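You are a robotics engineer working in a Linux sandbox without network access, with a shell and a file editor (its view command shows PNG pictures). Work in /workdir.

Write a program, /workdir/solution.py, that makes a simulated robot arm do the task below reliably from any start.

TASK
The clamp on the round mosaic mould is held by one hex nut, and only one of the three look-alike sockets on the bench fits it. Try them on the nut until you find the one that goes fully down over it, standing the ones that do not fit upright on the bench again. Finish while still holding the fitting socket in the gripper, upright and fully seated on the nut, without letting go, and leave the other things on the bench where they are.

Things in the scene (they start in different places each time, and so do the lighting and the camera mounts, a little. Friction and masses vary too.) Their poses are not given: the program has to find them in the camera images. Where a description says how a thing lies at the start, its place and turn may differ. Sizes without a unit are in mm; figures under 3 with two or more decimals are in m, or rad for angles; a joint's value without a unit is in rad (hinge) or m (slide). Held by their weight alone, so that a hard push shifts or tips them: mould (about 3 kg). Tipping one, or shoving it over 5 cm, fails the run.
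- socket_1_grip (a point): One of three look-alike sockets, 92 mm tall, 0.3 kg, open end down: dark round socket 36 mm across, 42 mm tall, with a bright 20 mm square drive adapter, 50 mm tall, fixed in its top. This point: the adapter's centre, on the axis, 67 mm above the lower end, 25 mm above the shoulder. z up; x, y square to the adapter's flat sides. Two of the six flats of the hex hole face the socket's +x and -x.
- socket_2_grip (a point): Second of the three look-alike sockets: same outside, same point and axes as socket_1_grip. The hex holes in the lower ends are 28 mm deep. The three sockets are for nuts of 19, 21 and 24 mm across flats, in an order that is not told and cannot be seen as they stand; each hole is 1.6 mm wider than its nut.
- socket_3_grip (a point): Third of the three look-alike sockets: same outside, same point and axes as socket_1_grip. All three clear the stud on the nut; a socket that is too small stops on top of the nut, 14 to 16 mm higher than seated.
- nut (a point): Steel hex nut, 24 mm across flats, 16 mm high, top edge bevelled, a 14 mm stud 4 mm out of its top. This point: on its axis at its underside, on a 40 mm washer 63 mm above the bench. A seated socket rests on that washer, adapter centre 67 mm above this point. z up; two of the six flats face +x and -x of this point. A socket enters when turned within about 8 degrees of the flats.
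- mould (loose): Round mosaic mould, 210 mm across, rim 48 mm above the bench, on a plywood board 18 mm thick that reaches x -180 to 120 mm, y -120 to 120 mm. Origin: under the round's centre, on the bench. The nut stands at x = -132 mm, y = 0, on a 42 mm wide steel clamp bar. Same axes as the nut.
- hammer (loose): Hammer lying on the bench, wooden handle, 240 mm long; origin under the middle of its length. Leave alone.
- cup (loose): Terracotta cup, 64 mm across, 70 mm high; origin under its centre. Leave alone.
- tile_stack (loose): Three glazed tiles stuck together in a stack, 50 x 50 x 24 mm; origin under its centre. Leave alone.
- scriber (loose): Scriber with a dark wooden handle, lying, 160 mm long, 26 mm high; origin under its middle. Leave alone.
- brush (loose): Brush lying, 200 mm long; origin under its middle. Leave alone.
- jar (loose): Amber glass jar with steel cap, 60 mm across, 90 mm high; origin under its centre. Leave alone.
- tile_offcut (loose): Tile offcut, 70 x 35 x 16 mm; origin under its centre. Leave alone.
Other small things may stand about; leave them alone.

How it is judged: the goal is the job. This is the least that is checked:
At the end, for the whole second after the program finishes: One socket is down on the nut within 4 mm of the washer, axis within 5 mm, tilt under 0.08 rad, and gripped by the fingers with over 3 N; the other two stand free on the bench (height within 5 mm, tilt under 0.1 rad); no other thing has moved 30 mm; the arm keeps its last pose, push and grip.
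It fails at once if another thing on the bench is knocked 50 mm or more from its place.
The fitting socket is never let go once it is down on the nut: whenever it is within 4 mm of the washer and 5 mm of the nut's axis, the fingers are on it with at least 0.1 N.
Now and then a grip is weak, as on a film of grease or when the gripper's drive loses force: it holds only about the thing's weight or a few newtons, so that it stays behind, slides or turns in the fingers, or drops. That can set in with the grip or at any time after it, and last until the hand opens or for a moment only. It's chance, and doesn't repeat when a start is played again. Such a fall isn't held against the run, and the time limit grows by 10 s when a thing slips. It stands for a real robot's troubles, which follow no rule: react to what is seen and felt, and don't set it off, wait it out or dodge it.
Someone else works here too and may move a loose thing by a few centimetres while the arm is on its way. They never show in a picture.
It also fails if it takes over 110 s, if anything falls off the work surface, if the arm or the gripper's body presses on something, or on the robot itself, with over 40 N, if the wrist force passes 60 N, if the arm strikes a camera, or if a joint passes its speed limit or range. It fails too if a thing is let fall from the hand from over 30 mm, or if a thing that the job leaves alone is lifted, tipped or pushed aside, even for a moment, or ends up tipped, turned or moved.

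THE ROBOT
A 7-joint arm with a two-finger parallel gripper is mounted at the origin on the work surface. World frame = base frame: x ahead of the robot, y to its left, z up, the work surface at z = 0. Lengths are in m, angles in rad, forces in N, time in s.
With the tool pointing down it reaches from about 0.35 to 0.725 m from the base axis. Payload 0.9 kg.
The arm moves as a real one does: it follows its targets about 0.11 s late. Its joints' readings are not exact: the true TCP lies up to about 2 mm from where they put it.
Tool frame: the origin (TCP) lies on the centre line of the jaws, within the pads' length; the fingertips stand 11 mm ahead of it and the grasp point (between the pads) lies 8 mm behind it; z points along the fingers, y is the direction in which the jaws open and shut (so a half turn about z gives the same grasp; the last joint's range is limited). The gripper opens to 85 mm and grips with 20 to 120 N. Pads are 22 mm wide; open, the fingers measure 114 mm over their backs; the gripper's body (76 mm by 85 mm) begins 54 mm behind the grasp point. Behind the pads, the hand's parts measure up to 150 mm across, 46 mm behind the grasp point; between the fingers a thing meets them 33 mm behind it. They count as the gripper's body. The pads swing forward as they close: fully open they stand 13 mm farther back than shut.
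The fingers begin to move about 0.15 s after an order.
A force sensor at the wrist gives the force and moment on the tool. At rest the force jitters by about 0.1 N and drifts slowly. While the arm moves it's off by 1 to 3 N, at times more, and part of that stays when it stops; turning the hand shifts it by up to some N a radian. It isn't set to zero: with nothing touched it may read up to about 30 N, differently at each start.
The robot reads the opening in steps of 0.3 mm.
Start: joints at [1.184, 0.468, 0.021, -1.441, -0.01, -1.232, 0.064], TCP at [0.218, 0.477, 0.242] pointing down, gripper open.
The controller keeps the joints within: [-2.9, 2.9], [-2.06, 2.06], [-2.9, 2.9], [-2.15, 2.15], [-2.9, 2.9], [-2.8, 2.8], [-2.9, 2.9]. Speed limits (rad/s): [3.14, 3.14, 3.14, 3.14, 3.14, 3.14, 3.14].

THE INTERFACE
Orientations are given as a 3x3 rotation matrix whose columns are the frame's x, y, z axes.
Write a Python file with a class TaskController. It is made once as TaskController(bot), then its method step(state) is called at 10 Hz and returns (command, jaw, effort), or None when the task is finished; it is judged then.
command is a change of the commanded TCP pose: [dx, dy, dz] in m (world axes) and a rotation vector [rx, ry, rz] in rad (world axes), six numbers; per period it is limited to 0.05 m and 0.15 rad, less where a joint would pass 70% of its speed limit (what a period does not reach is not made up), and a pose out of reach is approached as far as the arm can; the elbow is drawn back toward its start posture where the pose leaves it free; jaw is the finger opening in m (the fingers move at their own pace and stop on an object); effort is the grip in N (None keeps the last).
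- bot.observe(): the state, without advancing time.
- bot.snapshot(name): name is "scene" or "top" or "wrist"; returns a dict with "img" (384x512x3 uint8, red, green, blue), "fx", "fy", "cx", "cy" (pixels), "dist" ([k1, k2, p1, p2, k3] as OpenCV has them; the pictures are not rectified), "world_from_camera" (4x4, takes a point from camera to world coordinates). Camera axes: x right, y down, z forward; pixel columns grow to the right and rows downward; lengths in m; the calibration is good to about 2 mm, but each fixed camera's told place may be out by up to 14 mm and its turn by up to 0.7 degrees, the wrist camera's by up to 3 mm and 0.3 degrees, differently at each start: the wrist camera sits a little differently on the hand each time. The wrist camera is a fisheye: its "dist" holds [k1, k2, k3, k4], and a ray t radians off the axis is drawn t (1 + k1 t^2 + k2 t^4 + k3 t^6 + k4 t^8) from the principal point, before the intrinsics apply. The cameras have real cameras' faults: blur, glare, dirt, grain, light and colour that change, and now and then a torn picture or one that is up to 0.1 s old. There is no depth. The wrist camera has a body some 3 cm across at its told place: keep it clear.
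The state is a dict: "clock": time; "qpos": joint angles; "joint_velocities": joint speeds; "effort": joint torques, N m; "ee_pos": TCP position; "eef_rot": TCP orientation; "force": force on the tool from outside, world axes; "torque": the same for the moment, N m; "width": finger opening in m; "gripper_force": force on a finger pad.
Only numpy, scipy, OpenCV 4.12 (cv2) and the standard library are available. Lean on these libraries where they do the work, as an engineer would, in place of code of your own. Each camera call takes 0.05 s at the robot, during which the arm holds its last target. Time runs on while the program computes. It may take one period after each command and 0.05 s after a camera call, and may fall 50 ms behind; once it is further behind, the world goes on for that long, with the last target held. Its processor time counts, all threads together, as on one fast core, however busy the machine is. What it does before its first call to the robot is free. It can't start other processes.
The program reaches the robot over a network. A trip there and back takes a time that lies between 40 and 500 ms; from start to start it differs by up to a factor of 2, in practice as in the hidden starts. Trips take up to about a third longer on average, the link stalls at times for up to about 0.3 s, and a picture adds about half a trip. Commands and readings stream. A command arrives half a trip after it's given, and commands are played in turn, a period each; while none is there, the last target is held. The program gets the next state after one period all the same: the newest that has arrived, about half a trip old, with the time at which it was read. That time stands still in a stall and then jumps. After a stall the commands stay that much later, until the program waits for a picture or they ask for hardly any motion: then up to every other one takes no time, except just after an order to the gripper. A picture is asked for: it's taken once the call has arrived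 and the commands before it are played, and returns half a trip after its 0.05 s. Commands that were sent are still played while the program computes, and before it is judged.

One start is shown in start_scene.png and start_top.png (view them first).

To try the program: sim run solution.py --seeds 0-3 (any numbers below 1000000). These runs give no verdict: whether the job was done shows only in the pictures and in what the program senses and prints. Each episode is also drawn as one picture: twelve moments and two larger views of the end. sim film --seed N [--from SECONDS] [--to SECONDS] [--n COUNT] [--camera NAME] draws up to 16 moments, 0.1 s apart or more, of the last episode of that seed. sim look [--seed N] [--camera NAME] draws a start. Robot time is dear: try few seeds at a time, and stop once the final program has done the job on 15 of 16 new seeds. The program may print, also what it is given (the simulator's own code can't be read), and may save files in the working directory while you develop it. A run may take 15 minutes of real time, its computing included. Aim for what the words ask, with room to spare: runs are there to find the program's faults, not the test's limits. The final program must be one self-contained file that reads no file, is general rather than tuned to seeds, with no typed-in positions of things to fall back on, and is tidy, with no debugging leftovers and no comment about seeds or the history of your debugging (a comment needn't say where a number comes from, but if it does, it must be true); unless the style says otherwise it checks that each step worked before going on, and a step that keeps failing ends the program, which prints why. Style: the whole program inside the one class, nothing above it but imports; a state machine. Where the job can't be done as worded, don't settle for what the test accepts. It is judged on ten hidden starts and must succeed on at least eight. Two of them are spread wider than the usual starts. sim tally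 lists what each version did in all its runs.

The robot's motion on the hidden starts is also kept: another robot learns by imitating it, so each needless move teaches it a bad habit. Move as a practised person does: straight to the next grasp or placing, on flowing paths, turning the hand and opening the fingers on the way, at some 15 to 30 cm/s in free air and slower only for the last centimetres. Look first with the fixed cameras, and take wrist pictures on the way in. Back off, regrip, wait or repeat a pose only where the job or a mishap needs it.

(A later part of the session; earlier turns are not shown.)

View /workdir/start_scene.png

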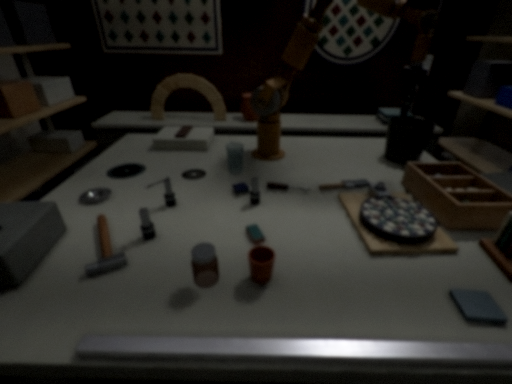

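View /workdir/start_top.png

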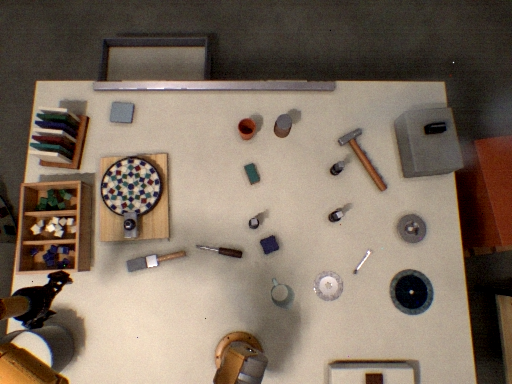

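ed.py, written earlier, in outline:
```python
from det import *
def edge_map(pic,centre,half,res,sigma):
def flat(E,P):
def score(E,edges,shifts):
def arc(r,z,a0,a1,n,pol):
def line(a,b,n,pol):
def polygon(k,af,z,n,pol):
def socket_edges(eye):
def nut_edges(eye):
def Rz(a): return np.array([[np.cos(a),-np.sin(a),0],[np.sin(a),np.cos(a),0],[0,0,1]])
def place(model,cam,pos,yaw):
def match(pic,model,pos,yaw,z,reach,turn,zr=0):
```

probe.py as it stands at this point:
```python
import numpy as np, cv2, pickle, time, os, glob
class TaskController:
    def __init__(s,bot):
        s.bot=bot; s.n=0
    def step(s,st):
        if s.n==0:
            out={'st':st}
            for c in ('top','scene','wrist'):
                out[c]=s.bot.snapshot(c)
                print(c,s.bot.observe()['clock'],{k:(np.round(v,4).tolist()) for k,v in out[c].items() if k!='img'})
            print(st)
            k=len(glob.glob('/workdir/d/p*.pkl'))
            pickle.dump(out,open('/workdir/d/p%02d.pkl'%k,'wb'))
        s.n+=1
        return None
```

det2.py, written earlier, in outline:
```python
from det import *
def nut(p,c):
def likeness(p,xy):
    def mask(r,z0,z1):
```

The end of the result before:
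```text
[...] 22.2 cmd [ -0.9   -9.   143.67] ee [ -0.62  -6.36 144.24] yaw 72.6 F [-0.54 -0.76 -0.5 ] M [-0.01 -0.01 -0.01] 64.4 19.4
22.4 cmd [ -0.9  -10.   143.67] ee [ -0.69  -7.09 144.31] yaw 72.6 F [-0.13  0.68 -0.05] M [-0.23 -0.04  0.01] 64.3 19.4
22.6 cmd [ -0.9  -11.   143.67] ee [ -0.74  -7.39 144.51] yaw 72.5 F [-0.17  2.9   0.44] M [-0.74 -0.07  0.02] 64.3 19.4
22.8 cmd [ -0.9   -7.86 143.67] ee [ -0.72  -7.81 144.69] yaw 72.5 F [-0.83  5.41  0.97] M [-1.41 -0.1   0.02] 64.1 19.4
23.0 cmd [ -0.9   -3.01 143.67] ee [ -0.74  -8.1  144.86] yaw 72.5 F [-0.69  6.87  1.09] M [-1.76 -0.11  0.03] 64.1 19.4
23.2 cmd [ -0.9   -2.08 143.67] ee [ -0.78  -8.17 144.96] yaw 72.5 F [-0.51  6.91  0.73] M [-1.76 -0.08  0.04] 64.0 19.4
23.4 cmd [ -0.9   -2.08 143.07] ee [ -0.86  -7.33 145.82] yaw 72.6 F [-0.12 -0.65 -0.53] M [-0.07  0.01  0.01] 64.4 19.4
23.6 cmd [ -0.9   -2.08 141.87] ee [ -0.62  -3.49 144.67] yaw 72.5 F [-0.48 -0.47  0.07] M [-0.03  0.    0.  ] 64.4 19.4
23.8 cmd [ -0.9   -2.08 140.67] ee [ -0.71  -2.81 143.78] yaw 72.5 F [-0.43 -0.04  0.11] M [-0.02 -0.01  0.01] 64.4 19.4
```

```bash
cd /workdir; cat > c2.py <<'E'
from ed import *
np.set_printoptions(precision=3,suppress=True,linewidth=190)
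for f,t in (('e1_00680',7.2),('e1_08308',6.8),('e2_00680',4.3),('e2_08308',4.0),('e3_00326',34.8),('e3_09206',3.1)):
    D=pickle.load(open('d/%s.pkl'%f,'rb')); l=min(D['log'],key=lambda l:abs(l['clock']-t))
    print(f,l['ee_pos'],[(round(p['st']['clock'],1),np.round(np.linalg.norm(p['q']+[0,0,.067]-l['ee_pos']),3).item()) for p in D['pics'] if p['tag']=='sock'])
E
python3 c2.py; sed -i "s#k=len(glob.*#k=int(abs(st['force'][0])*1e4)#; s#p%02d#q%06d#; /print/d" probe.py; sim run probe.py --seeds 20-48 | tail -1; ls d/q* | wc -l
```

```bash
cd /workdir; cat > det3.py <<'E'
from det2 import *
def sockets(top,scene,c):
    for p,b in((top,.8),(scene,1.8)): p['gray']=p['img'].astype(np.float32).mean(2); p['blur']=b
    step=.004
    G=grid((.2,.85),(-.65,.55),step,.03); uv=project(top,G); rgb=sample(top['img'],uv).astype(np.float32); V=np.log(rgb.mean(2)+12)
    D=cv2.GaussianBlur(V,(0,0),6)-cv2.GaussianBlur(V,(0,0),2.5)
    rad=np.hypot(G[...,0],G[...,1])
    pk=(D==ndimage.maximum_filter(D,5))&(D>.01)&(rad>.3)&(rad<.78)&(np.hypot(G[...,0]-c[0],G[...,1]-c[1])>.15)
    C=G[pk][np.argsort(-D[pk])[:70],:2]
    off=grid((-.012,.0121),(-.012,.0121),.004,0)[...,:2].reshape(-1,2)
    S=likeness(top,(C[:,None]+off).reshape(-1,2)).reshape(len(C),-1)
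    C=C+off[S.argmax(1)]; S=S.max(1); o=np.argsort(-S)[:20]; C=C[o];S=S[o]
    off=grid((-.003,.0031),(-.003,.0031),.0015,0)[...,:2].reshape(-1,2)
    S=likeness(top,(C[:,None]+off).reshape(-1,2)).reshape(len(C),-1)
    C=C+off[S.argmax(1)]; S=S.max(1); keep=[]
    for i in np.argsort(-S):
        if all(np.linalg.norm(C[i]-C[j])>.035 for j in keep): keep.append(i)
    C=C[keep[:12]];S=S[keep[:12]]
    B=np.c_[C,0*S][:,None]
    f=lambda pts:np.log(sample(top['img'],project(top,B+pts)).astype(np.float32)+12)
    body=f(np.vstack([ring(.014,.035,16)])); out=f(ring(.036,.04,16)); 
    d=np.median(out,1)-body.mean(1); chroma=(d.max(1)-d.min(1)); dark=np.median(out.mean(2),1)-np.percentile(body.mean(2),15,axis=1)
    E=np.array([max(match2(top,c)) for c in C]) if 0 else 0*S
    off=grid((-.045,.0451),(-.035,.0351),.005,0)[...,:2].reshape(-1,2)
    S2=likeness(scene,(C[:,None]+off).reshape(-1,2)).reshape(len(C),-1)
    tot=np.sort(S[:,None]*S2,0)[-3:].sum(0); j=tot.argmax()
    near=np.linalg.norm(off-off[j],axis=1)<.011
    return C,S,S2[:,near].max(1),dark,chroma,body.mean(2).std(1)
if __name__=='__main__':
    np.set_printoptions(precision=2,suppress=True,linewidth=150)
    F=sorted(glob.glob('d/[pq]*.pkl')); ims=[]; out=[]
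    for k,f in enumerate(F):
        p=pickle.load(open(f,'rb'))
        c,s,s2=mould(p['top']); n,sn,sn2=nut(p['top'],c); r=sockets(p['top'],p['scene'],c); C,S,S2,dk,ch,sd=r
        o=np.argsort(-S*(S2+.3))[:6]; out.append((C,S,S2,dk,ch,sd))
        print(k,'m %.2f %.2f n %.2f %.2f'%(s,s2,sn,sn2),n[:2],S[o],S2[o],dk[o],ch[o])
        im=p['top']['img'][...,::-1].copy()
        for i,j in enumerate(o[:5]):
            u=tuple(project(p['top'],[*C[j],.03]).astype(int).tolist()); cv2.circle(im,u,12,(0,255,0) if i<3 else (0,0,255)); cv2.putText(im,str(i),(u[0]+10,u[1]-8),0,.35,(255,0,0))
        cv2.circle(im,tuple(project(p['top'],n+[0,0,.07]).astype(int).tolist()),9,(255,0,255)); im=im[90:290,70:430].copy(); cv2.putText(im,str(k),(3,14),0,.5,(0,0,255),2)
        ims.append(im)
    ims+=[ims[0]*0]*(-len(ims)%5)
    cv2.imwrite('d/a.png',np.vstack([np.hstack(ims[i:i+5]) for i in range(0,len(ims),5)])); pickle.dump(out,open('d/cand.pk','wb'))
E
python3 det3.py
```

View /workdir/d/a.png

```text
e1_00680 [ 0.492 -0.168  0.173] [(8.2, 0.165), (9.1, 0.165), (10.3, 0.124), (11.2, 0.124), (12.9, 0.28), (13.8, 0.28)]
e1_08308 [ 0.47  -0.095  0.172] [(8.9, 0.363), (9.8, 0.363), (12.7, 0.143), (13.7, 0.143), (16.0, 0.285), (16.9, 0.285)]
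e2_00680 [ 0.475 -0.186  0.173] [(5.2, 0.158), (28.2, 0.126)]
e2_08308 [ 0.44  -0.148  0.187] [(5.9, 0.329), (31.4, 0.198)]
e3_00326 [ 0.392 -0.161  0.162] [(3.9, 0.184), (35.5, 0.14), (62.4, 0.217)]
e3_09206 [0.47  0.033 0.176] [(3.8, 0.146), (30.8, 0.338), (60.4, 0.383)]
29 run
29
```

```text
0 m 0.40 0.16 n 0.26 0.00 [0.46 0.29] [0.86 0.78 0.76 0.4  0.4  0.52] [0.74 0.8  0.83 0.5  0.41 0.2 ] [1.15 1.3  1.05 0.35 0.81 2.  ] [0.17 0.15 0.19 0.03 0.11 1.13]
1 m 0.39 0.16 n 0.13 -0.00 [0.51 0.3 ] [0.71 0.68 0.74 0.44 0.48 0.34] [0.86 0.87 0.29 0.44 0.33 0.5 ] [1.52 1.5  1.24 0.97 0.68 1.4 ] [0.1  0.11 0.1  0.52 0.03 0.39]
2 m 0.47 0.21 n 0.21 0.01 [0.45 0.18] [0.76 0.63 0.54 0.75 0.49 0.43] [0.67 0.84 0.61 0.25 0.42 0.44] [2.28 1.96 0.35 2.43 0.8  0.63] [0.11 0.01 0.02 0.07 0.27 0.12]
3 m 0.36 0.22 n 0.08 0.01 [0.42 0.3 ] [0.78 0.61 0.59 0.4  0.37 0.32] [0.87 0.74 0.53 0.4  0.37 0.38] [1.7  1.86 1.83 0.83 0.47 1.74] [0.28 0.59 0.36 0.04 0.07 0.9 ]
4 m 0.55 0.27 n 0.35 -0.01 [0.5  0.17] [0.71 0.72 0.35 0.32 0.35 0.55] [0.82 0.7  0.48 0.51 0.42 0.16] [1.5  1.54 0.69 1.33 0.62 1.96] [0.43 0.31 0.16 0.55 0.18 1.02]
5 m 0.47 0.29 n 0.14 -0.00 [0.48 0.26] [0.74 0.66 0.61 0.57 0.34 0.44] [0.71 0.7  0.51 0.35 0.69 0.35] [1.42 1.34 1.57 2.42 0.91 0.62] [0.2  0.13 0.17 1.33 0.53 0.23]
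6 m 0.74 0.41 n 0.31 -0.01 [0.56 0.2 ] [0.63 0.62 0.64 0.59 0.43 0.39] [0.62 0.57 0.51 0.25 0.42 0.45] [1.52 1.34 1.53 1.94 0.86 0.87] [0.15 0.13 0.15 1.02 0.53 0.31]
7 m 0.54 0.20 n 0.21 0.02 [0.52 0.24] [0.7  0.7  0.66 0.47 0.35 0.38] [0.92 0.78 0.62 0.3  0.43 0.34] [1.9  1.77 2.15 0.5  0.62 0.96] [0.11 0.14 0.13 0.04 0.09 0.38]
8 m 0.70 0.32 n 0.72 0.02 [0.49 0.23] [0.71 0.58 0.59 0.35 0.5  0.43] [0.78 0.68 0.44 0.61 0.29 0.39] [1.96 1.27 2.   0.92 2.08 0.79] [0.34 0.15 0.3  0.5  0.8  0.2 ]
9 m 0.40 0.16 n 0.10 0.00 [0.49 0.28] [0.81 0.76 0.81 0.32 0.47 0.33] [0.58 0.53 0.45 0.6  0.26 0.4 ] [1.04 1.32 1.37 0.97 0.57 0.52] [0.08 0.15 0.13 0.51 0.32 0.24]
10 m 0.25 0.15 n 0.16 -0.00 [0.38 0.36] [0.74 0.59 0.56 0.62 0.4  0.33] [0.74 0.74 0.5  0.42 0.45 0.47] [0.75 0.37 0.49 1.03 0.4  0.25] [0.08 0.06 0.05 0.38 0.21 0.  ]
11 m 0.54 0.28 n 0.32 -0.01 [0.5  0.35] [0.83 0.72 0.71 0.46 0.44 0.45] [0.65 0.5  0.51 0.73 0.42 0.39] [1.63 1.52 1.57 1.09 0.73 0.96] [0.09 0.07 0.04 0.57 0.12 0.54]
12 m 0.60 0.36 n 0.41 -0.01 [0.39 0.21] [0.64 0.71 0.61 0.51 0.45 0.37] [0.86 0.62 0.67 0.32 0.37 0.52] [1.41 1.28 1.32 0.75 1.13 1.04] [0.11 0.11 0.16 0.37 0.3  0.28]
13 m 0.54 0.21 n 0.22 0.01 [0.45 0.2 ] [0.66 0.7  0.74 0.46 0.46 0.45] [0.61 0.5  0.25 0.46 0.38 0.34] [1.62 1.57 1.64 0.69 0.81 2.32] [0.08 0.06 0.06 0.11 0.34 1.18]
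14 m 0.60 0.21 n 0.18 0.05 [0.54 0.18] [0.75 0.62 0.71 0.35 0.5  0.45] [0.51 0.56 0.23 0.57 0.28 0.29] [2.22 2.21 2.15 0.39 2.21 0.79] [0.1  0.13 0.06 0.34 1.26 0.5 ]
15 m 0.76 0.47 n 0.36 -0.01 [0.45 0.28] [0.65 0.7  0.67 0.46 0.37 0.38] [0.72 0.45 0.24 0.32 0.46 0.33] [1.68 2.05 1.99 1.96 1.69 0.79] [0.08 0.09 0.09 0.83 0.55 0.18]
16 m 0.56 0.25 n 0.22 -0.00 [0.45 0.25] [0.68 0.65 0.57 0.39 0.42 0.29] [0.88 0.71 0.79 0.39 0.22 0.41] [1.47 1.53 1.55 0.77 1.03 1.73] [0.16 0.08 0.09 0.21 0.41 0.76]
17 m 0.19 0.18 n 0.22 0.21 [0.44 0.73] [0.62 0.63 0.7  0.38 0.42 0.43] [0.79 0.54 0.25 0.53 0.4  0.38] [1.2  1.41 1.27 1.13 0.63 0.29] [0.05 0.06 0.09 0.31 0.4  0.11]
18 m 0.44 0.26 n 0.12 0.02 [0.52 0.16] [0.48 0.66 0.54 0.39 0.55 0.44] [0.68 0.41 0.33 0.48 0.21 0.22] [1.55 1.49 1.27 0.37 0.44 2.31] [0.07 0.09 0.13 0.02 0.   0.82]
19 m 0.55 0.32 n 0.66 -0.02 [0.53 0.13] [0.68 0.49 0.67 0.64 0.42 0.36] [0.42 0.7  0.29 0.27 0.39 0.5 ] [1.62 0.91 1.51 1.47 0.73 0.81] [0.09 0.43 0.11 0.09 0.37 0.09]
20 m 0.43 0.17 n 0.18 -0.01 [0.45 0.27] [0.68 0.64 0.71 0.69 0.48 0.38] [0.83 0.75 0.64 0.37 0.39 0.43] [1.14 1.3  1.35 0.45 0.68 1.14] [0.11 0.11 0.1  0.16 0.25 0.27]
21 m 0.42 0.27 n 0.30 -0.01 [0.56 0.11] [0.89 0.67 0.68 0.56 0.4  0.33] [0.67 0.85 0.5  0.25 0.37 0.46] [1.24 1.16 1.37 1.98 0.5  0.64] [0.12 0.07 0.11 1.3  0.26 0.02]
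22 m 0.65 0.23 n 0.54 -0.01 [0.52 0.17] [0.84 0.8  0.66 0.42 0.53 0.46] [0.82 0.78 0.45 0.49 0.28 0.32] [1.95 1.92 2.1  0.57 2.19 0.98] [0.09 0.07 0.05 0.12 1.05 0.42]
23 m 0.64 0.29 n 0.43 -0.02 [0.45 0.29] [0.74 0.81 0.72 0.49 0.55 0.3 ] [0.77 0.57 0.57 0.51 0.39 0.49] [1.62 1.9  1.48 1.02 2.4  1.18] [0.25 0.3  0.2  0.57 0.66 0.81]
24 m 0.36 0.20 n 0.11 0.02 [0.48 0.19] [0.74 0.69 0.64 0.44 0.53 0.48] [0.86 0.78 0.78 0.49 0.3  0.26] [1.74 1.48 1.68 0.71 2.34 0.74] [0.17 0.07 0.15 0.1  1.28 0.41]
25 m 0.52 0.24 n 0.36 0.00 [0.47 0.26] [0.69 0.63 0.58 0.58 0.4  0.44] [0.8  0.69 0.29 0.26 0.4  0.3 ] [1.34 1.41 1.35 2.03 0.67 0.55] [0.13 0.08 0.09 0.77 0.24 0.38]
26 m 0.39 0.19 n 0.28 -0.01 [0.45 0.2 ] [0.74 0.71 0.58 0.52 0.42 0.38] [0.83 0.47 0.61 0.5  0.44 0.47] [2.01 2.18 1.83 0.83 0.56 0.85] [0.1  0.07 0.08 0.26 0.35 0.06]
27 m 0.37 0.12 n 0.17 0.00 [0.45 0.19] [0.82 0.76 0.6  0.47 0.43 0.34] [0.85 0.72 0.75 0.58 0.31 0.37] [1.3  1.47 1.27 0.72 0.57 0.59] [0.14 0.14 0.1  0.37 0.09 0.18]
28 m 0.42 0.26 n 0.22 0.05 [0.45 0.26] [0.73 0.68 0.72 0.44 0.43 0.32] [0.82 0.82 0.63 0.34 0.28 0.46] [1.82 1.65 1.9  0.83 2.25 0.38] [0.23 0.13 0.14 0.34 1.34 0.07]
29 m 0.37 0.15 n 0.18 0.01 [0.51 0.13] [0.77 0.7  0.71 0.39 0.37 0.37] [0.85 0.35 0.25 0.46 0.41 0.34] [1.56 1.81 1.74 0.82 0.57 0.83] [0.03 0.07 0.06 0.35 0.15 0.14]
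30 m 0.35 0.18 n 0.27 0.02 [0.46 0.2 ] [0.69 0.69 0.7  0.34 0.34 0.4 ] [0.6  0.59 0.36 0.64 0.53 0.34] [1.84 1.9  1.64 0.73 0.71 0.6 ] [0.25 0.35 0.3  0.51 0.48 0.02]
31 m 0.47 0.26 n 0.29 0.01 [0.47 0.1 ] [0.7  0.53 0.65 0.38 0.45 0.38] [0.84 0.7  0.51 0.54 0.28 0.38] [1.7  1.24 1.45 1.47 1.55 0.63] [0.22 0.1  0.21 0.53 0.57 0.07]
32 m 0.37 0.27 n 0.28 -0.01 [0.45 0.16] [0.67 0.63 0.64 0.47 0.29 0.35] [0.92 0.89 0.82 0.31 0.48 0.35] [1.29 1.28 1.79 0.91 0.46 0.97] [0.13 0.1  0.15 0.35 0.08 0.4 ]
33 m 0.58 0.16 n 0.43 -0.01 [0.45 0.28] [0.67 0.67 0.49 0.47 0.41 0.5 ] [0.85 0.84 0.77 0.34 0.4  0.21] [1.68 2.   1.55 2.19 0.89 1.23] [0.09 0.05 0.05 1.27 0.38 0.32]
34 m 0.51 0.13 n 0.35 -0.01 [0.51 0.17] [0.68 0.74 0.45 0.29 0.38 0.55] [0.59 0.48 0.41 0.66 0.43 0.17] [1.74 1.92 0.88 1.22 1.12 2.12] [0.06 0.16 0.35 0.49 0.23 0.82]
35 m 0.50 0.27 n 0.48 0.01 [0.54 0.16] [0.66 0.66 0.5  0.56 0.38 0.45] [0.79 0.71 0.67 0.53 0.53 0.34] [1.28 1.81 0.75 1.46 0.86 0.74] [0.2  0.21 0.47 0.2  0.45 0.29]
36 m 0.47 0.34 n 0.34 -0.01 [0.45 0.21] [0.78 0.71 0.52 0.35 0.4  0.49] [0.84 0.62 0.87 0.59 0.44 0.22] [0.65 0.91 1.23 0.82 0.99 1.2 ] [0.09 0.1  0.09 0.4  0.04 0.32]
37 m 0.52 0.17 n 0.33 -0.02 [0.45 0.13] [0.62 0.68 0.68 0.48 0.46 0.41] [0.82 0.47 0.18 0.35 0.29 0.31] [1.54 1.94 2.09 1.27 0.7  1.53] [0.11 0.13 0.15 0.44 0.41 0.39]
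38 m 0.42 0.38 n 0.41 -0.00 [0.56 0.17] [0.67 0.59 0.52 0.39 0.39 0.43] [0.86 0.6  0.64 0.39 0.35 0.26] [1.48 1.99 2.18 0.69 0.79 0.76] [0.32 0.36 0.28 0.14 0.25 0.39]
39 m 0.53 0.33 n 0.40 -0.01 [0.37 0.29] [0.67 0.66 0.36 0.69 0.39 0.43] [0.59 0.58 0.5  0.11 0.38 0.31] [1.77 2.17 2.   1.77 1.   1.39] [0.16 0.23 0.75 0.24 0.14 0.59]
```

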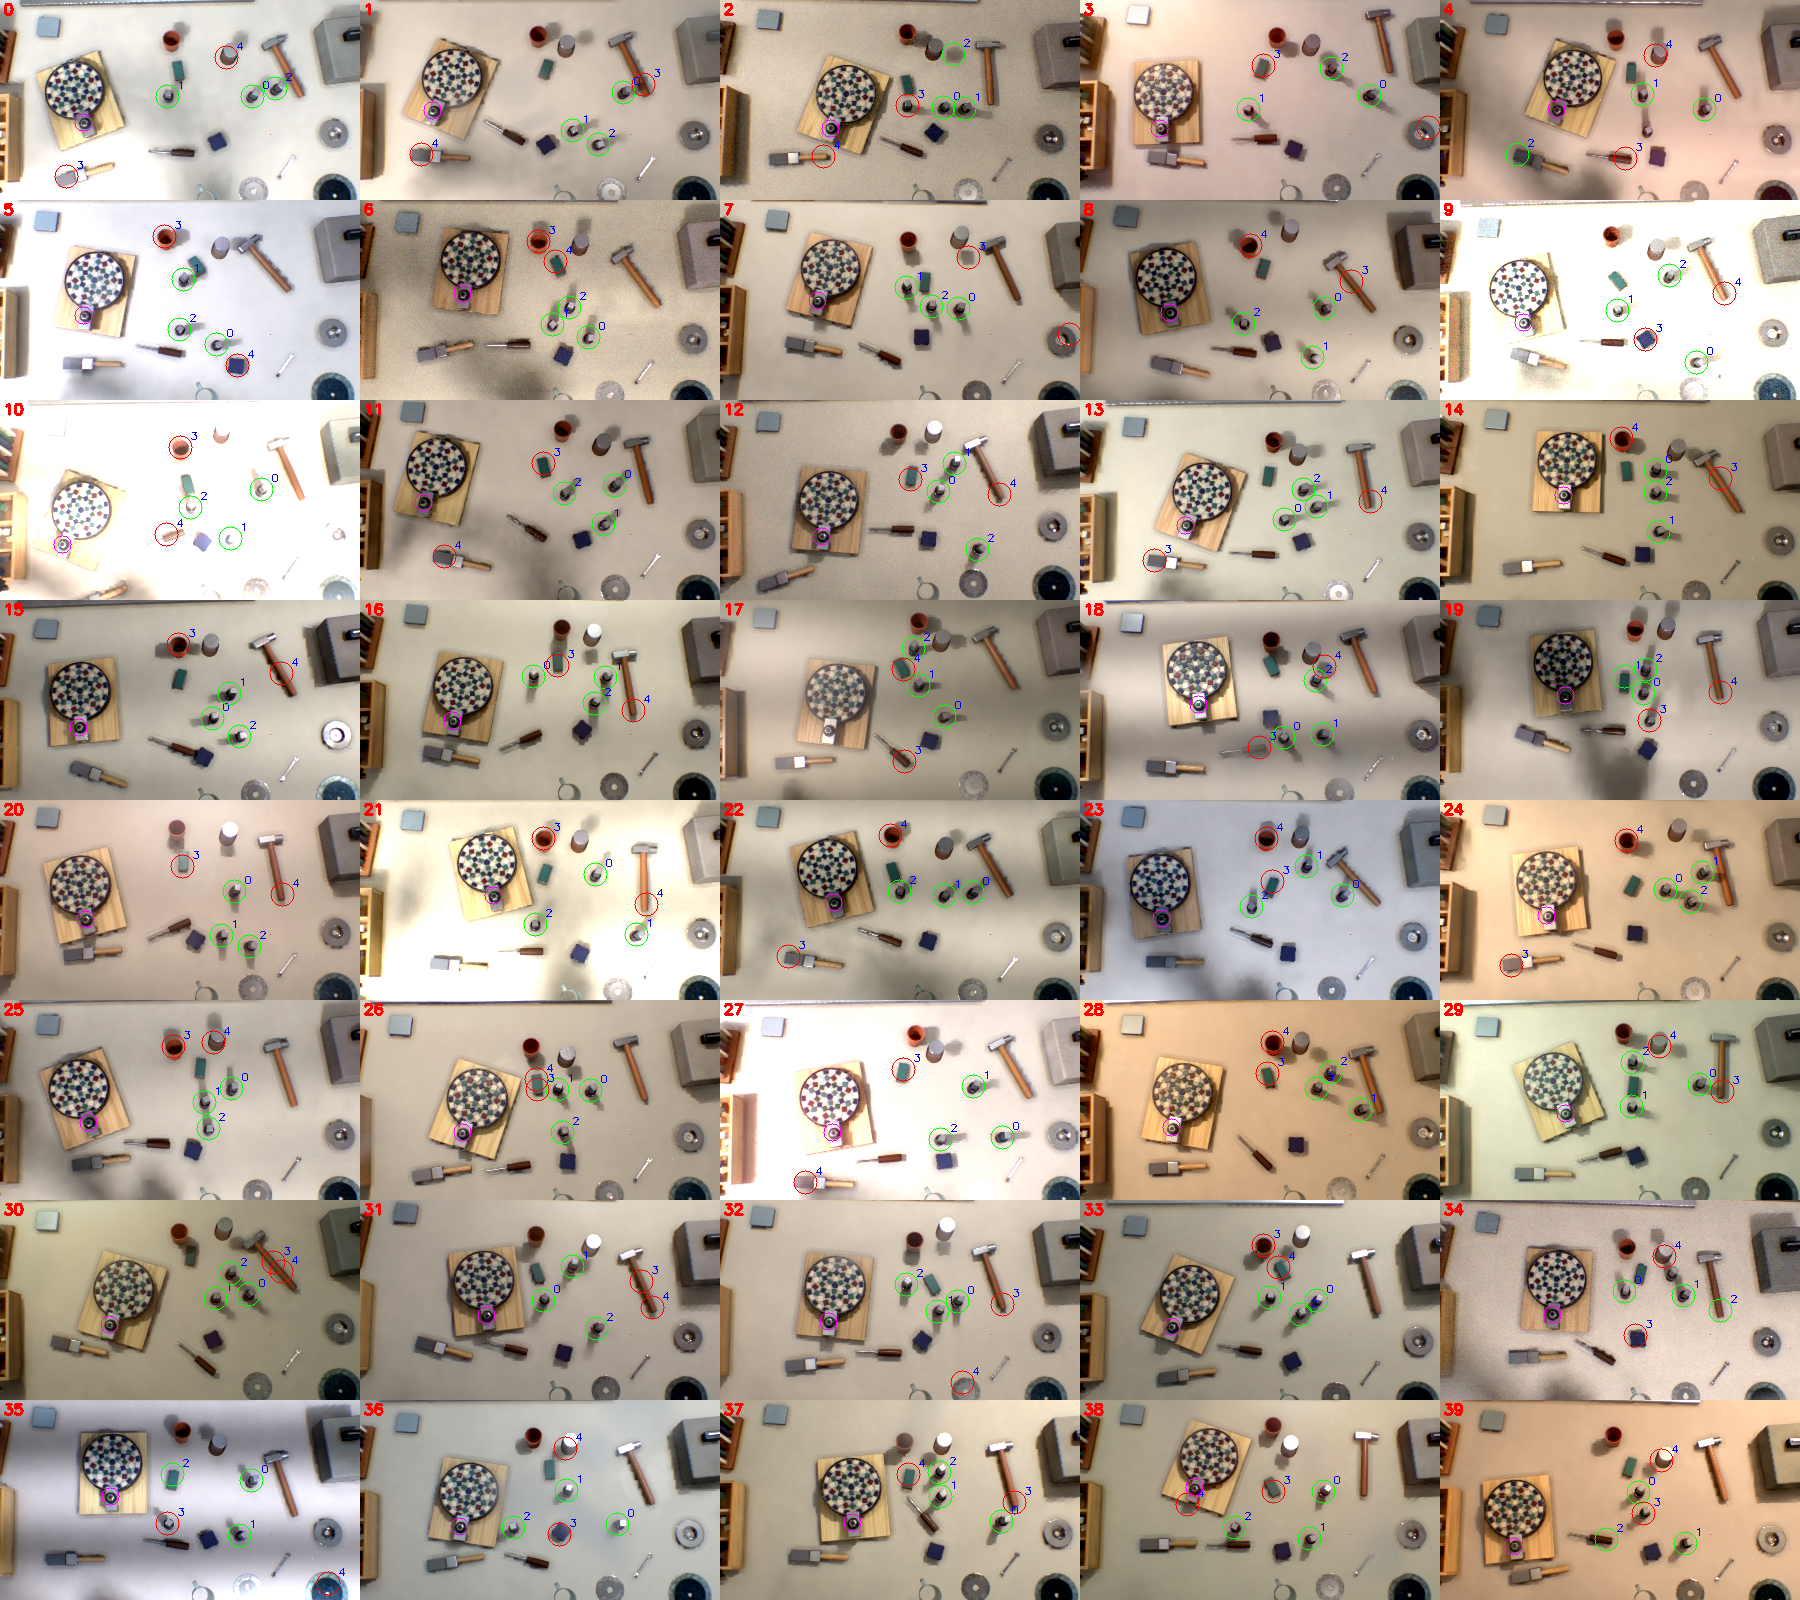

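```bash
cd /workdir; cat > det4.py <<'E'
from det2 import *
from ed import *
def mould(p):
    step=.003
    G=grid((.15,.95),(-.55,.65),step,.048); V=sample(gray(p),project(p,G))
    d=np.hypot(*np.mgrid[-42:43,-42:43])*step
    f=lambda I,a,b:cv2.filter2D(I,-1,(((d>=a)&(d<b))/((d>=a)&(d<b)).sum()).astype(np.float32))
    busy=np.abs(V-cv2.GaussianBlur(V,(0,0),3)); busy=busy/(cv2.GaussianBlur(busy,(0,0),8)+.03)
    tex=np.minimum(f(busy,0,.05),f(busy,.05,.095))-f(busy,.115,.125)
    S=np.maximum((f(V,.109,.117)+f(V,.087,.095))/2-f(V,.099,.105),0)*np.maximum(tex,0)
    i=np.unravel_index(S.argmax(),S.shape); c=G[i]
    return c,S.max(),np.sort(S[np.linalg.norm(G-c,axis=-1)>.03])[-1]
def sockets(top,scene,c):
    for p,b in((top,.8),(scene,1.8)): p['gray']=p['img'].astype(np.float32).mean(2); p['blur']=b
    step=.004
    G=grid((.2,.85),(-.65,.55),step,.03); uv=project(top,G); V=sample(gray(top),uv)
    D=cv2.GaussianBlur(V,(0,0),6)-cv2.GaussianBlur(V,(0,0),2.5)
    rad=np.hypot(G[...,0],G[...,1])
    pk=(D==ndimage.maximum_filter(D,5))&(D>.01)&(rad>.3)&(rad<.78)&(np.hypot(G[...,0]-c[0],G[...,1]-c[1])>.15)
    C=G[pk][np.argsort(-D[pk])[:70],:2]
    off=grid((-.015,.0151),(-.015,.0151),.005,0)[...,:2].reshape(-1,2)
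    S=likeness(top,(C[:,None]+off).reshape(-1,2)).reshape(len(C),-1)
    C=C+off[S.argmax(1)]; S=S.max(1); o=np.argsort(-S)[:45]; C=C[o];S=S[o]
    off=grid((-.002,.0021),(-.002,.0021),.002,0)[...,:2].reshape(-1,2)
    S=likeness(top,(C[:,None]+off).reshape(-1,2)).reshape(len(C),-1)
    C=C+off[S.argmax(1)]; S=S.max(1); keep=[]
    for i in np.argsort(-S):
        if all(np.linalg.norm(C[i]-C[j])>.03 for j in keep): keep.append(i)
    C=C[keep];S=S[keep]
    B=np.c_[C,0*S][:,None]
    f=lambda pts:np.log(sample(top['img'],project(top,B+pts)).astype(np.float32)+12)
    body=f(ring(.014,.035,16)); out=f(ring(.036,.04,16))
    d=np.median(out,1)-body.mean(1); chroma=(d.max(1)-d.min(1)); dark=np.median(out.mean(2),1)-np.percentile(body.mean(2),15,axis=1)
    E=[]; sh=grid((-.006,.0061),(-.006,.0061),.0015,0).reshape(-1,3); cam=top['world_from_camera'][:3,3]
    for b in B[:,0]:
        M=edge_map(top,b+[0,0,.05],.06,.0015,.0015); E.append(max(score(M,place(socket_edges,cam,b,y),sh).max() for y in(0,.52,1.05)))
    E=np.array(E)
    W=S*E*np.clip(dark/np.sort(dark*(S>np.sort(S)[-5]))[-3],0,1)*np.clip(1.25-1.5*chroma/np.maximum(dark,.1),.2,1)
    o=np.argsort(-W)[:8]; C,S,E,W,dark,chroma=[x[o] for x in(C,S,E,W,dark,chroma)]
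    off=grid((-.045,.0451),(-.035,.0351),.005,0)[...,:2].reshape(-1,2)
    S2=likeness(scene,(C[:,None]+off).reshape(-1,2)).reshape(len(C),-1)
    tot=(W[:,None]*S2).sum(0); j=tot.argmax()
    near=np.linalg.norm(off-off[j],axis=1)<.011; S2=S2[:,near].max(1)
    return C,W*(S2+.5),S,E,S2
if __name__=='__main__':
    np.set_printoptions(precision=2,suppress=True,linewidth=150)
    F=sorted(glob.glob('d/[pq]*.pkl')); ims=[]; out=[]
    for k,f in enumerate(F):
        p=pickle.load(open(f,'rb')); t=time.time()
        c,s,s2=mould(p['top']); n,sn,sn2=nut(p['top'],c); C,W,S,E,S2=sockets(p['top'],p['scene'],c)
        o=np.argsort(-W)[:5]
        print(k,'m %.2f %.2f n %.2f %.2f'%(s,s2,sn,sn2),W[o],S[o],E[o],S2[o],round(time.time()-t,2))
        im=p['top']['img'][...,::-1].copy()
        for i,j in enumerate(o[:4]):
            u=tuple(project(p['top'],[*C[j],.03]).astype(int).tolist()); cv2.circle(im,u,12,(0,255,0) if i<3 else (0,0,255))
        cv2.circle(im,tuple(project(p['top'],n+[0,0,.07]).astype(int).tolist()),9,(255,0,255)); im=im[90:290,70:430].copy(); cv2.putText(im,str(k),(3,14),0,.5,(0,0,255),2)
        ims.append(im)
    ims+=[ims[0]*0]*(-len(ims)%5)
    cv2.imwrite('d/a.png',np.vstack([np.hstack(ims[i:i+5]) for i in range(0,len(ims),5)]))
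E
python3 det4.py
```

View /workdir/d/a.png

```text
0 m 0.19 0.06 n 0.26 0.00 [0.61 0.56 0.47 0.09 0.06] [0.85 0.78 0.75 0.31 0.4 ] [0.58 0.56 0.51 0.32 0.21] [0.75 0.79 0.84 0.4  0.41] 0.49
1 m 0.17 0.04 n 0.13 -0.00 [0.57 0.51 0.35 0.12 0.1 ] [0.68 0.72 0.74 0.34 0.29] [0.6  0.52 0.61 0.44 0.37] [0.88 0.87 0.28 0.5  0.5 ] 0.48
2 m 0.23 0.06 n 0.21 0.01 [0.51 0.42 0.3  0.05 0.04] [0.76 0.63 0.75 0.37 0.29] [0.57 0.5  0.53 0.27 0.29] [0.67 0.83 0.25 0.43 0.32] 0.48
3 m 0.17 0.05 n 0.08 0.01 [0.54 0.35 0.26 0.05 0.03] [0.77 0.61 0.59 0.39 0.32] [0.54 0.57 0.46 0.31 0.24] [0.87 0.74 0.53 0.4  0.37] 0.45
4 m 0.28 0.04 n 0.35 -0.01 [0.49 0.44 0.15 0.07 0.06] [0.72 0.72 0.61 0.32 0.44] [0.58 0.56 0.59 0.39 0.43] [0.71 0.82 0.02 0.5  0.02] 0.48
5 m 0.15 0.03 n 0.14 -0.00 [0.55 0.39 0.34 0.07 0.06] [0.74 0.6  0.66 0.57 0.29] [0.61 0.63 0.45 0.33 0.31] [0.71 0.52 0.7  0.38 0.33] 0.42
6 m 0.30 0.04 n 0.38 -0.01 [0.42 0.37 0.29 0.04 0.04] [0.64 0.63 0.6  0.59 0.22] [0.65 0.52 0.52 0.23 0.22] [0.51 0.62 0.6  0.23 0.5 ] 0.49
7 m 0.21 0.07 n 0.21 0.02 [0.56 0.39 0.36 0.07 0.07] [0.71 0.7  0.66 0.31 0.28] [0.56 0.44 0.51 0.36 0.39] [0.92 0.78 0.62 0.45 0.41] 0.46
8 m 0.38 0.04 n 0.72 0.02 [0.48 0.33 0.22 0.08 0.04] [0.71 0.59 0.58 0.5  0.26] [0.55 0.6  0.49 0.33 0.36] [0.79 0.45 0.68 0.2  0.41] 0.48
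9 m 0.17 0.04 n 0.10 0.00 [0.52 0.48 0.47 0.07 0.05] [0.81 0.8  0.76 0.37 0.29] [0.59 0.63 0.6  0.28 0.25] [0.58 0.44 0.53 0.3  0.45] 0.45
10 m 0.10 0.02 n 0.16 -0.00 [0.47 0.3  0.25 0.12 0.1 ] [0.73 0.59 0.55 0.62 0.48] [0.52 0.5  0.46 0.29 0.39] [0.74 0.73 0.5  0.42 0.08] 0.35
11 m 0.20 0.04 n 0.39 -0.01 [0.5  0.43 0.41 0.08 0.06] [0.83 0.71 0.72 0.46 0.27] [0.54 0.61 0.58 0.39 0.31] [0.62 0.5  0.5  0.73 0.43] 0.47
12 m 0.29 0.06 n 0.41 -0.01 [0.4  0.38 0.36 0.1  0.06] [0.63 0.7  0.61 0.37 0.51] [0.47 0.49 0.5  0.32 0.42] [0.87 0.61 0.67 0.42 0.42] 0.47
13 m 0.26 0.07 n 0.22 0.01 [0.45 0.34 0.29 0.06 0.06] [0.65 0.7  0.73 0.22 0.46] [0.63 0.48 0.52 0.39 0.29] [0.6  0.5  0.25 0.43 0.42] 0.49
14 m 0.28 0.04 n 0.19 -0.00 [0.4  0.39 0.26 0.05 0.04] [0.75 0.62 0.71 0.23 0.22] [0.52 0.6  0.5  0.35 0.37] [0.51 0.56 0.23 0.46 0.43] 0.44
15 m 0.42 0.04 n 0.36 -0.01 [0.4  0.38 0.27 0.07 0.04] [0.65 0.69 0.67 0.46 0.24] [0.51 0.58 0.55 0.31 0.3 ] [0.71 0.45 0.24 0.32 0.32] 0.42
16 m 0.27 0.04 n 0.25 -0.01 [0.45 0.34 0.34 0.06 0.05] [0.68 0.57 0.65 0.29 0.39] [0.48 0.46 0.43 0.36 0.34] [0.88 0.8  0.72 0.45 0.41] 0.4
17 m 0.09 0.03 n 0.16 0.01 [0.49 0.33 0.22 0.09 0.02] [0.62 0.64 0.7  0.38 0.35] [0.61 0.5  0.42 0.33 0.2 ] [0.78 0.54 0.24 0.53 0.23] 0.41
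18 m 0.14 0.03 n 0.15 0.02 [0.36 0.28 0.22 0.05 0.04] [0.66 0.48 0.54 0.44 0.36] [0.59 0.49 0.49 0.26 0.24] [0.41 0.68 0.32 0.21 0.23] 0.41
19 m 0.40 0.05 n 0.67 -0.02 [0.34 0.29 0.25 0.08 0.06] [0.68 0.64 0.67 0.49 0.28] [0.54 0.59 0.46 0.38 0.29] [0.43 0.27 0.3  0.66 0.29] 0.44
20 m 0.19 0.05 n 0.18 -0.01 [0.51 0.44 0.41 0.08 0.07] [0.68 0.7  0.64 0.31 0.68] [0.56 0.55 0.51 0.34 0.4 ] [0.85 0.64 0.76 0.33 0.37] 0.42
21 m 0.25 0.04 n 0.30 -0.01 [0.58 0.44 0.43 0.07 0.05] [0.88 0.67 0.68 0.37 0.32] [0.56 0.56 0.63 0.35 0.33] [0.67 0.85 0.51 0.32 0.47] 0.43
22 m 0.29 0.04 n 0.54 -0.01 [0.61 0.58 0.35 0.06 0.04] [0.83 0.8  0.66 0.53 0.27] [0.55 0.59 0.56 0.29 0.35] [0.84 0.78 0.45 0.29 0.44] 0.43
23 m 0.30 0.06 n 0.43 -0.02 [0.5  0.5  0.38 0.09 0.07] [0.73 0.81 0.71 0.54 0.27] [0.53 0.58 0.54 0.19 0.32] [0.79 0.56 0.56 0.41 0.36] 0.41
24 m 0.20 0.03 n 0.11 0.02 [0.62 0.41 0.35 0.06 0.04] [0.74 0.64 0.69 0.52 0.42] [0.61 0.5  0.46 0.35 0.27] [0.87 0.79 0.8  0.26 0.52] 0.41
25 m 0.19 0.05 n 0.36 0.00 [0.54 0.42 0.24 0.07 0.07] [0.68 0.63 0.59 0.25 0.57] [0.6  0.57 0.51 0.36 0.21] [0.81 0.7  0.29 0.26 0.29] 0.43
26 m 0.17 0.06 n 0.28 -0.01 [0.53 0.34 0.33 0.08 0.06] [0.74 0.58 0.71 0.29 0.39] [0.54 0.53 0.47 0.34 0.25] [0.84 0.61 0.47 0.45 0.32] 0.46
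27 m 0.17 0.04 n 0.17 0.00 [0.7  0.54 0.37 0.05 0.05] [0.82 0.76 0.6  0.47 0.28] [0.63 0.58 0.5  0.37 0.37] [0.85 0.72 0.75 0.58 0.41] 0.37
28 m 0.19 0.05 n 0.24 0.05 [0.48 0.46 0.39 0.05 0.04] [0.73 0.68 0.72 0.37 0.2 ] [0.5  0.51 0.48 0.28 0.35] [0.82 0.82 0.63 0.07 0.42] 0.43
29 m 0.16 0.03 n 0.18 0.01 [0.57 0.29 0.28 0.06 0.06] [0.77 0.69 0.71 0.22 0.29] [0.55 0.49 0.54 0.36 0.29] [0.85 0.34 0.25 0.42 0.48] 0.4
30 m 0.17 0.06 n 0.27 0.02 [0.4  0.37 0.34 0.06 0.04] [0.69 0.69 0.7  0.3  0.35] [0.55 0.49 0.57 0.37 0.24] [0.59 0.6  0.36 0.23 0.32] 0.45
31 m 0.27 0.04 n 0.29 0.01 [0.46 0.35 0.24 0.06 0.05] [0.7  0.65 0.53 0.25 0.19] [0.49 0.55 0.45 0.3  0.31] [0.85 0.5  0.71 0.44 0.51] 0.41
32 m 0.19 0.04 n 0.28 -0.01 [0.48 0.43 0.37 0.07 0.06] [0.66 0.64 0.63 0.45 0.32] [0.51 0.5  0.42 0.25 0.28] [0.9  0.83 0.91 0.3  0.45] 0.44
33 m 0.24 0.06 n 0.44 -0.02 [0.46 0.42 0.26 0.07 0.05] [0.67 0.67 0.48 0.26 0.47] [0.52 0.47 0.42 0.3  0.34] [0.84 0.85 0.78 0.45 0.35] 0.43
34 m 0.26 0.04 n 0.35 -0.01 [0.4  0.39 0.13 0.08 0.07] [0.68 0.74 0.59 0.25 0.55] [0.55 0.53 0.44 0.41 0.28] [0.58 0.48 0.   0.52 0.16] 0.4
35 m 0.24 0.04 n 0.48 0.01 [0.39 0.38 0.32 0.06 0.06] [0.66 0.67 0.57 0.24 0.38] [0.46 0.48 0.54 0.28 0.25] [0.79 0.69 0.54 0.48 0.45] 0.43
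36 m 0.22 0.05 n 0.36 -0.01 [0.52 0.45 0.37 0.09 0.07] [0.78 0.71 0.52 0.4  0.46] [0.67 0.58 0.51 0.25 0.21] [0.85 0.61 0.87 0.44 0.2 ] 0.4
37 m 0.33 0.05 n 0.33 -0.02 [0.4  0.31 0.25 0.05 0.04] [0.63 0.68 0.68 0.41 0.51] [0.47 0.48 0.51 0.23 0.26] [0.84 0.47 0.21 0.31 0.  ] 0.43
38 m 0.20 0.04 n 0.41 -0.00 [0.5  0.34 0.28 0.08 0.06] [0.67 0.59 0.52 0.38 0.29] [0.58 0.56 0.47 0.28 0.31] [0.87 0.6  0.64 0.66 0.27] 0.42
39 m 0.32 0.08 n 0.40 -0.01 [0.36 0.31 0.21 0.07 0.06] [0.65 0.67 0.69 0.34 0.3 ] [0.51 0.43 0.49 0.28 0.3 ] [0.57 0.59 0.11 0.5  0.4 ] 0.45
```

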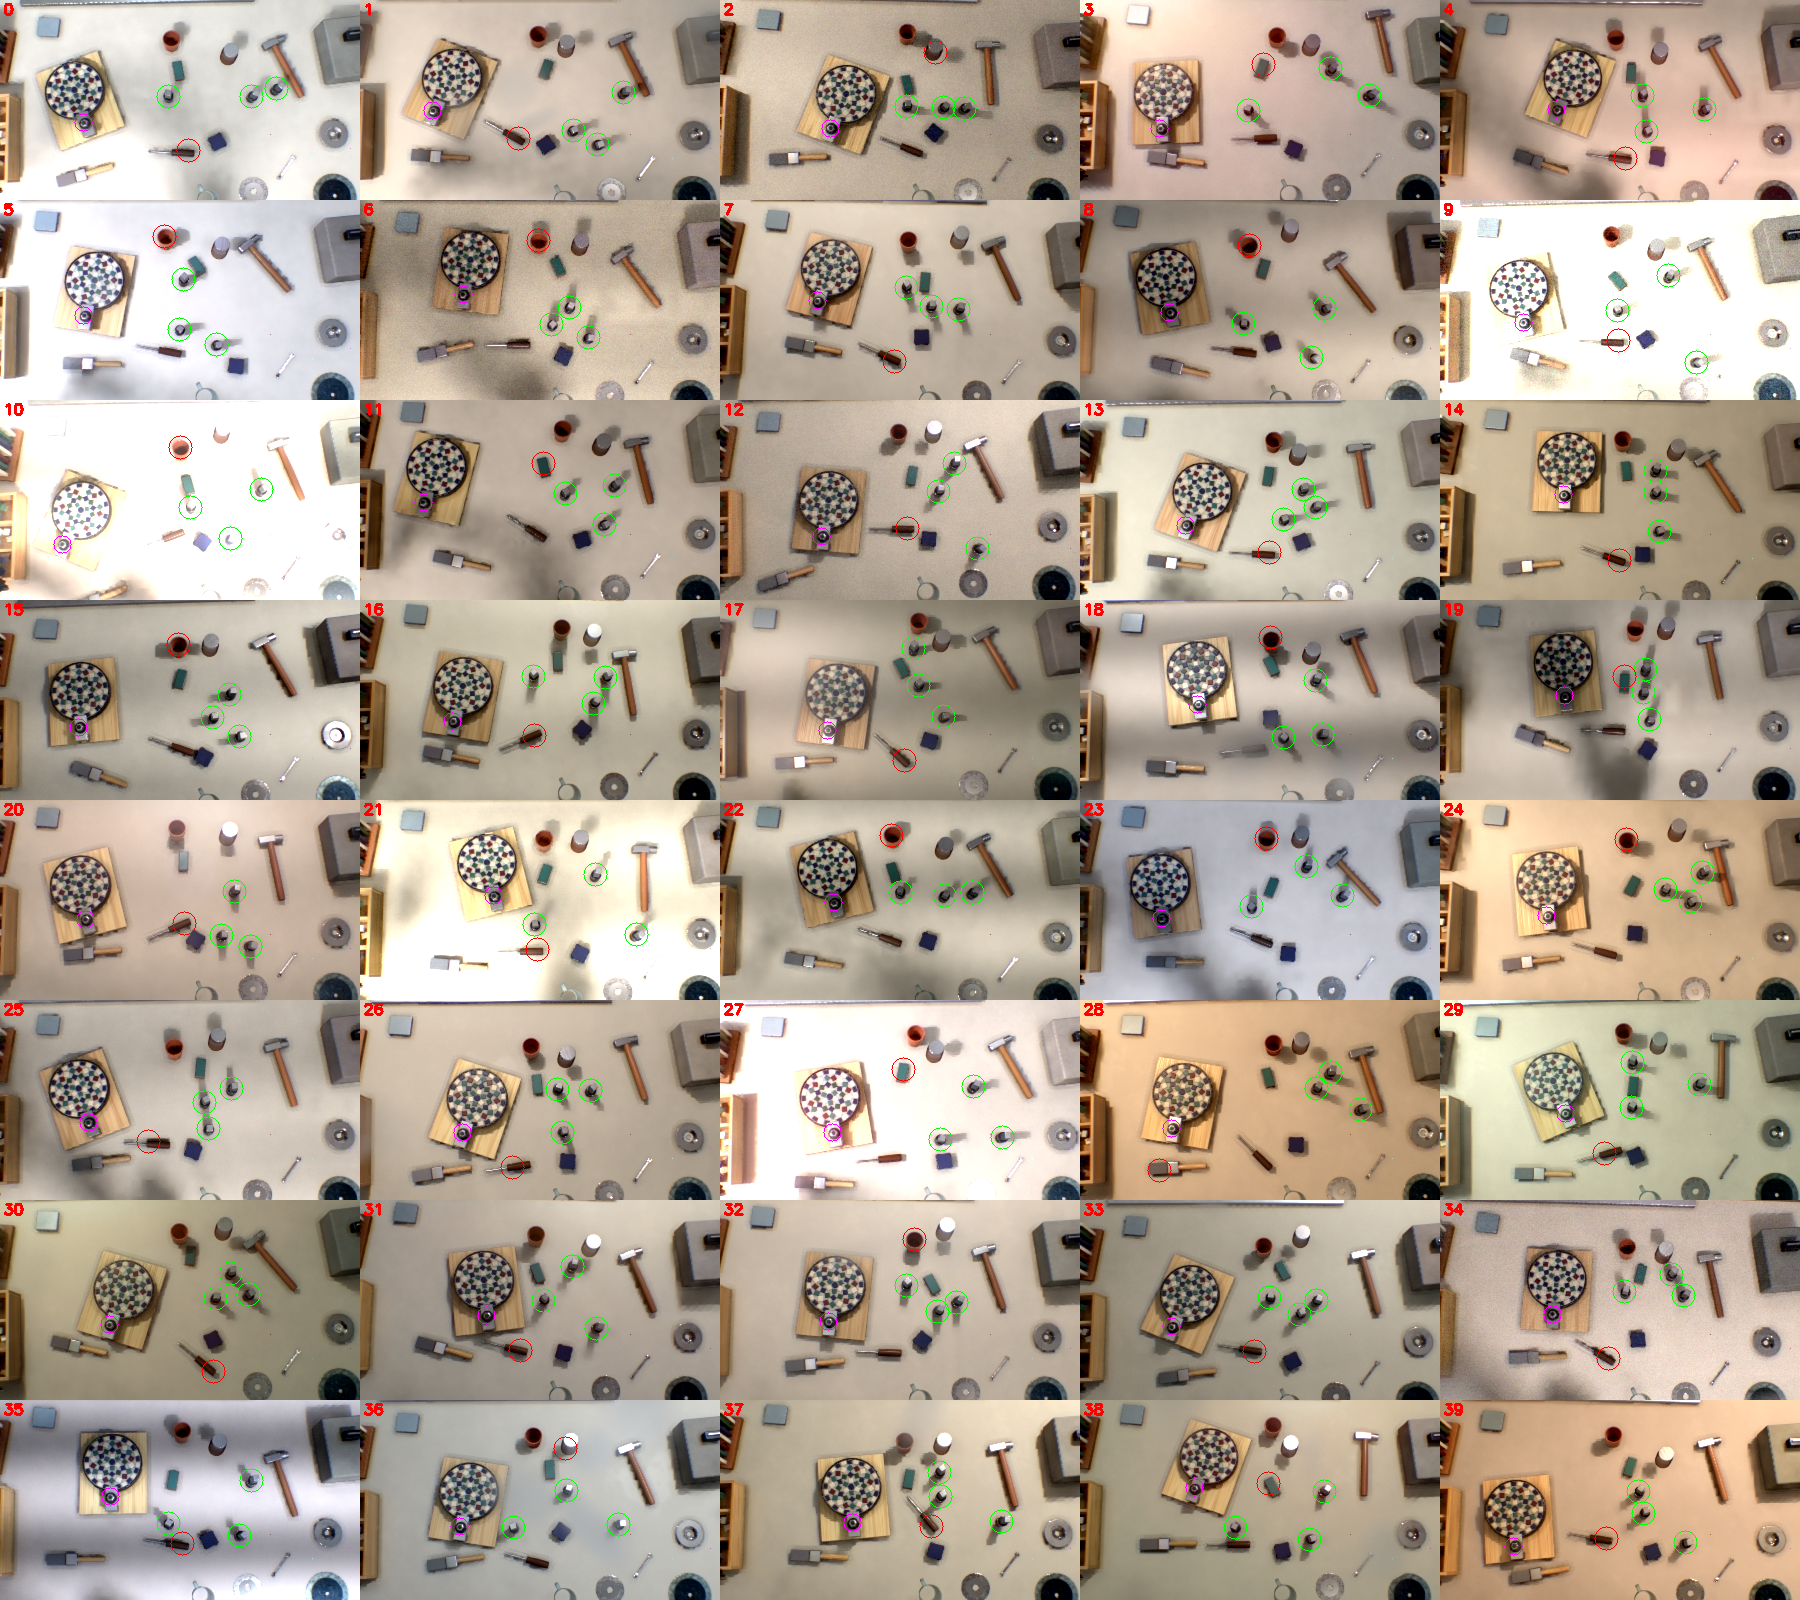

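```bash
cd /workdir; cat > c3.py <<'E'
from ed import *
np.set_printoptions(precision=2,suppress=True,linewidth=190)
M=np.load('d/M.npy'); rec=[]
for f in sorted(glob.glob('d/e3_*.pkl')):
    for p in pickle.load(open(f,'rb'))['pics']:
        if p['tag']=='nut' and max(p['wid'])<.02 or p['tag']=='nut' and f[5:10]=='04109':
            d=p['c']-p['n']; n,ny,sc,_,_=match(p,nut_edges,p['n'],np.arctan2(d[1],d[0]),.07,.05,.3)
            good=min(p['wid'])>.0075 and abs(((n-p['true'])@p['R'])[1])<.005
            rec.append((p,(n-p['true'])@p['R']*(1 if good else np.nan),(p['q']-p['sg']['ee_pos'])@p['sg']['eef_rot'],f))
def mk(rb,rs,top,ntop):
    def m(eye):
        a=np.arctan2(eye[1],eye[0]); b=np.arccos(.018/np.hypot(*eye[:2])); out=[arc(rb,0,a-1.25,a+1.25,20,1)]
        for s in(1,-1):
            x,y=rs*np.cos(a+s*b),rs*np.sin(a+s*b); out.append(line((x,y,.003),(x,y,.038),8,s))
            out.append(line((.01,s*.01,.052),(.01,s*.01,.09),4,0))
            if ntop: out.append(line((s*top,-.007,.092),(s*top,.007,.092),ntop,0))
        return np.vstack(out)
    return m
for name,m,zr in (('old',socket_edges,.004),('a',mk(.018,.018,.01,8),.004),('b',mk(.017,.0177,.0095,8),.004),('c',mk(.0165,.0177,.0095,8),.004),('d',mk(.017,.0177,.0095,0),0)):
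    O=[]
    for p,tr,pre,f in rec:
        T=p['world_from_camera']@np.linalg.inv(M); R=T[:3,:3]; ee=T[:3,3]; yaw=np.arctan2(R[1,0],R[0,0])
        h,hy,hs,_,_=match(p,m,ee-[0,0,pre[2]],yaw,.03,.006,0,zr); off=(h-ee)@R
        O.append([*((off-tr)[:2]*1e3),*((off-pre)*1e3),hs])
    O=np.array(O); print(name,np.nanmean(O,0),np.nanstd(O,0)); print(O.T)
E
python3 c3.py
```

```text
old [-2.76 -0.59 -1.93  0.06  2.88  0.5 ] [0.52 0.82 0.77 1.12 1.51 0.06]
[[-3.37   nan -3.31   nan   nan -2.14 -3.25   nan -2.12 -2.35 -2.76]
 [-1.48   nan -1.91   nan   nan -0.4  -0.89   nan -0.09  0.12  0.55]
 [-1.99 -2.28 -3.14 -1.93 -2.17 -2.25 -2.05 -2.7  -1.22 -0.07 -1.4 ]
 [-1.62 -1.56 -1.52  0.61 -0.71  1.02  1.1   1.    0.98  1.09  0.27]
 [ 4.25  3.    3.99  3.74  3.5   2.25  3.75  3.74 -0.25 -0.    3.75]
 [ 0.6   0.58  0.55  0.39  0.44  0.45  0.49  0.48  0.52  0.54  0.49]]
a [-2.23 -0.49 -1.31  0.16  1.91  0.68] [0.65 0.64 0.63 1.02 1.48 0.03]
[[-2.31   nan -1.56   nan   nan -1.76 -2.3    nan -1.88 -2.1  -3.7 ]
 [-1.27   nan -1.4    nan   nan -0.6  -0.73   nan  0.1   0.29  0.16]
 [-0.93 -1.03 -1.39 -1.53 -1.76 -1.87 -1.1  -1.66 -0.97  0.17 -2.33]
 [-1.41 -1.19 -1.01  0.53 -0.69  0.82  1.26  1.13  1.16  1.27 -0.13]
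 [ 3.    1.    1.    3.25  2.5   1.75  2.25  1.75 -0.5  -0.    5.  ]
 [ 0.72  0.72  0.7   0.7   0.71  0.62  0.65  0.67  0.66  0.66  0.7 ]]
b [-0.33  0.02  0.47  0.67 -0.3   0.68] [0.67 0.55 0.69 0.93 1.52 0.04]
[[-0.66   nan  0.5    nan   nan  0.3  -0.72   nan -0.04 -0.06 -1.63]
 [-0.25   nan -0.79   nan   nan -0.44 -0.26   nan  0.43  0.8   0.63]
 [ 0.71  0.36  0.67  0.54 -0.24  0.19  0.48 -0.4   0.87  2.21 -0.27]
 [-0.39 -0.66 -0.4   1.28 -0.39  0.98  1.73  1.58  1.5   1.77  0.34]
 [ 0.75 -1.   -1.5   0.75  0.75 -1.    0.25  0.5  -2.75 -2.49  2.5 ]
 [ 0.73  0.74  0.72  0.71  0.69  0.61  0.65  0.66  0.65  0.64  0.69]]
c [ 0.31  0.27  1.2   0.86 -1.2   0.68] [0.68 0.59 0.64 0.88 1.41 0.04]
[[-0.51   nan  1.35   nan   nan  1.02 -0.1    nan  0.33  0.58 -0.53]
 [-0.12   nan -0.44   nan   nan -0.25 -0.05   nan  0.64  0.91  1.18]
 [ 0.86  0.98  1.53  1.32  0.15  0.91  1.1   1.47  1.24  2.86  0.84]
 [-0.26 -0.45 -0.05  1.4  -0.19  1.17  1.94  1.43  1.71  1.89  0.89]
 [ 0.5  -1.75 -2.25 -0.25  0.25 -1.75 -0.5  -2.   -3.25 -3.24  1.  ]
 [ 0.72  0.73  0.71  0.71  0.69  0.61  0.64  0.66  0.65  0.64  0.69]]
d [-0.45  0.07  0.5   0.71  0.    0.74] [0.41 0.53 0.58 0.83 0.   0.04]
[[-0.08   nan  0.04   nan   nan -0.26 -0.21   nan -1.15 -0.84 -0.65]
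 [-0.13   nan -0.64   nan   nan -0.1  -0.34   nan  0.18  0.46  1.08]
 [ 1.3   0.31  0.22  0.92 -0.01 -0.36  0.99  0.23 -0.24  1.44  0.72]
 [-0.27 -0.7  -0.25  1.22 -0.17  1.33  1.65  1.52  1.25  1.44  0.8 ]
 [ 0.    0.   -0.    0.   -0.   -0.   -0.   -0.   -0.    0.   -0.  ]
 [ 0.78  0.79  0.8   0.74  0.74  0.66  0.71  0.73  0.71  0.72  0.78]]
```

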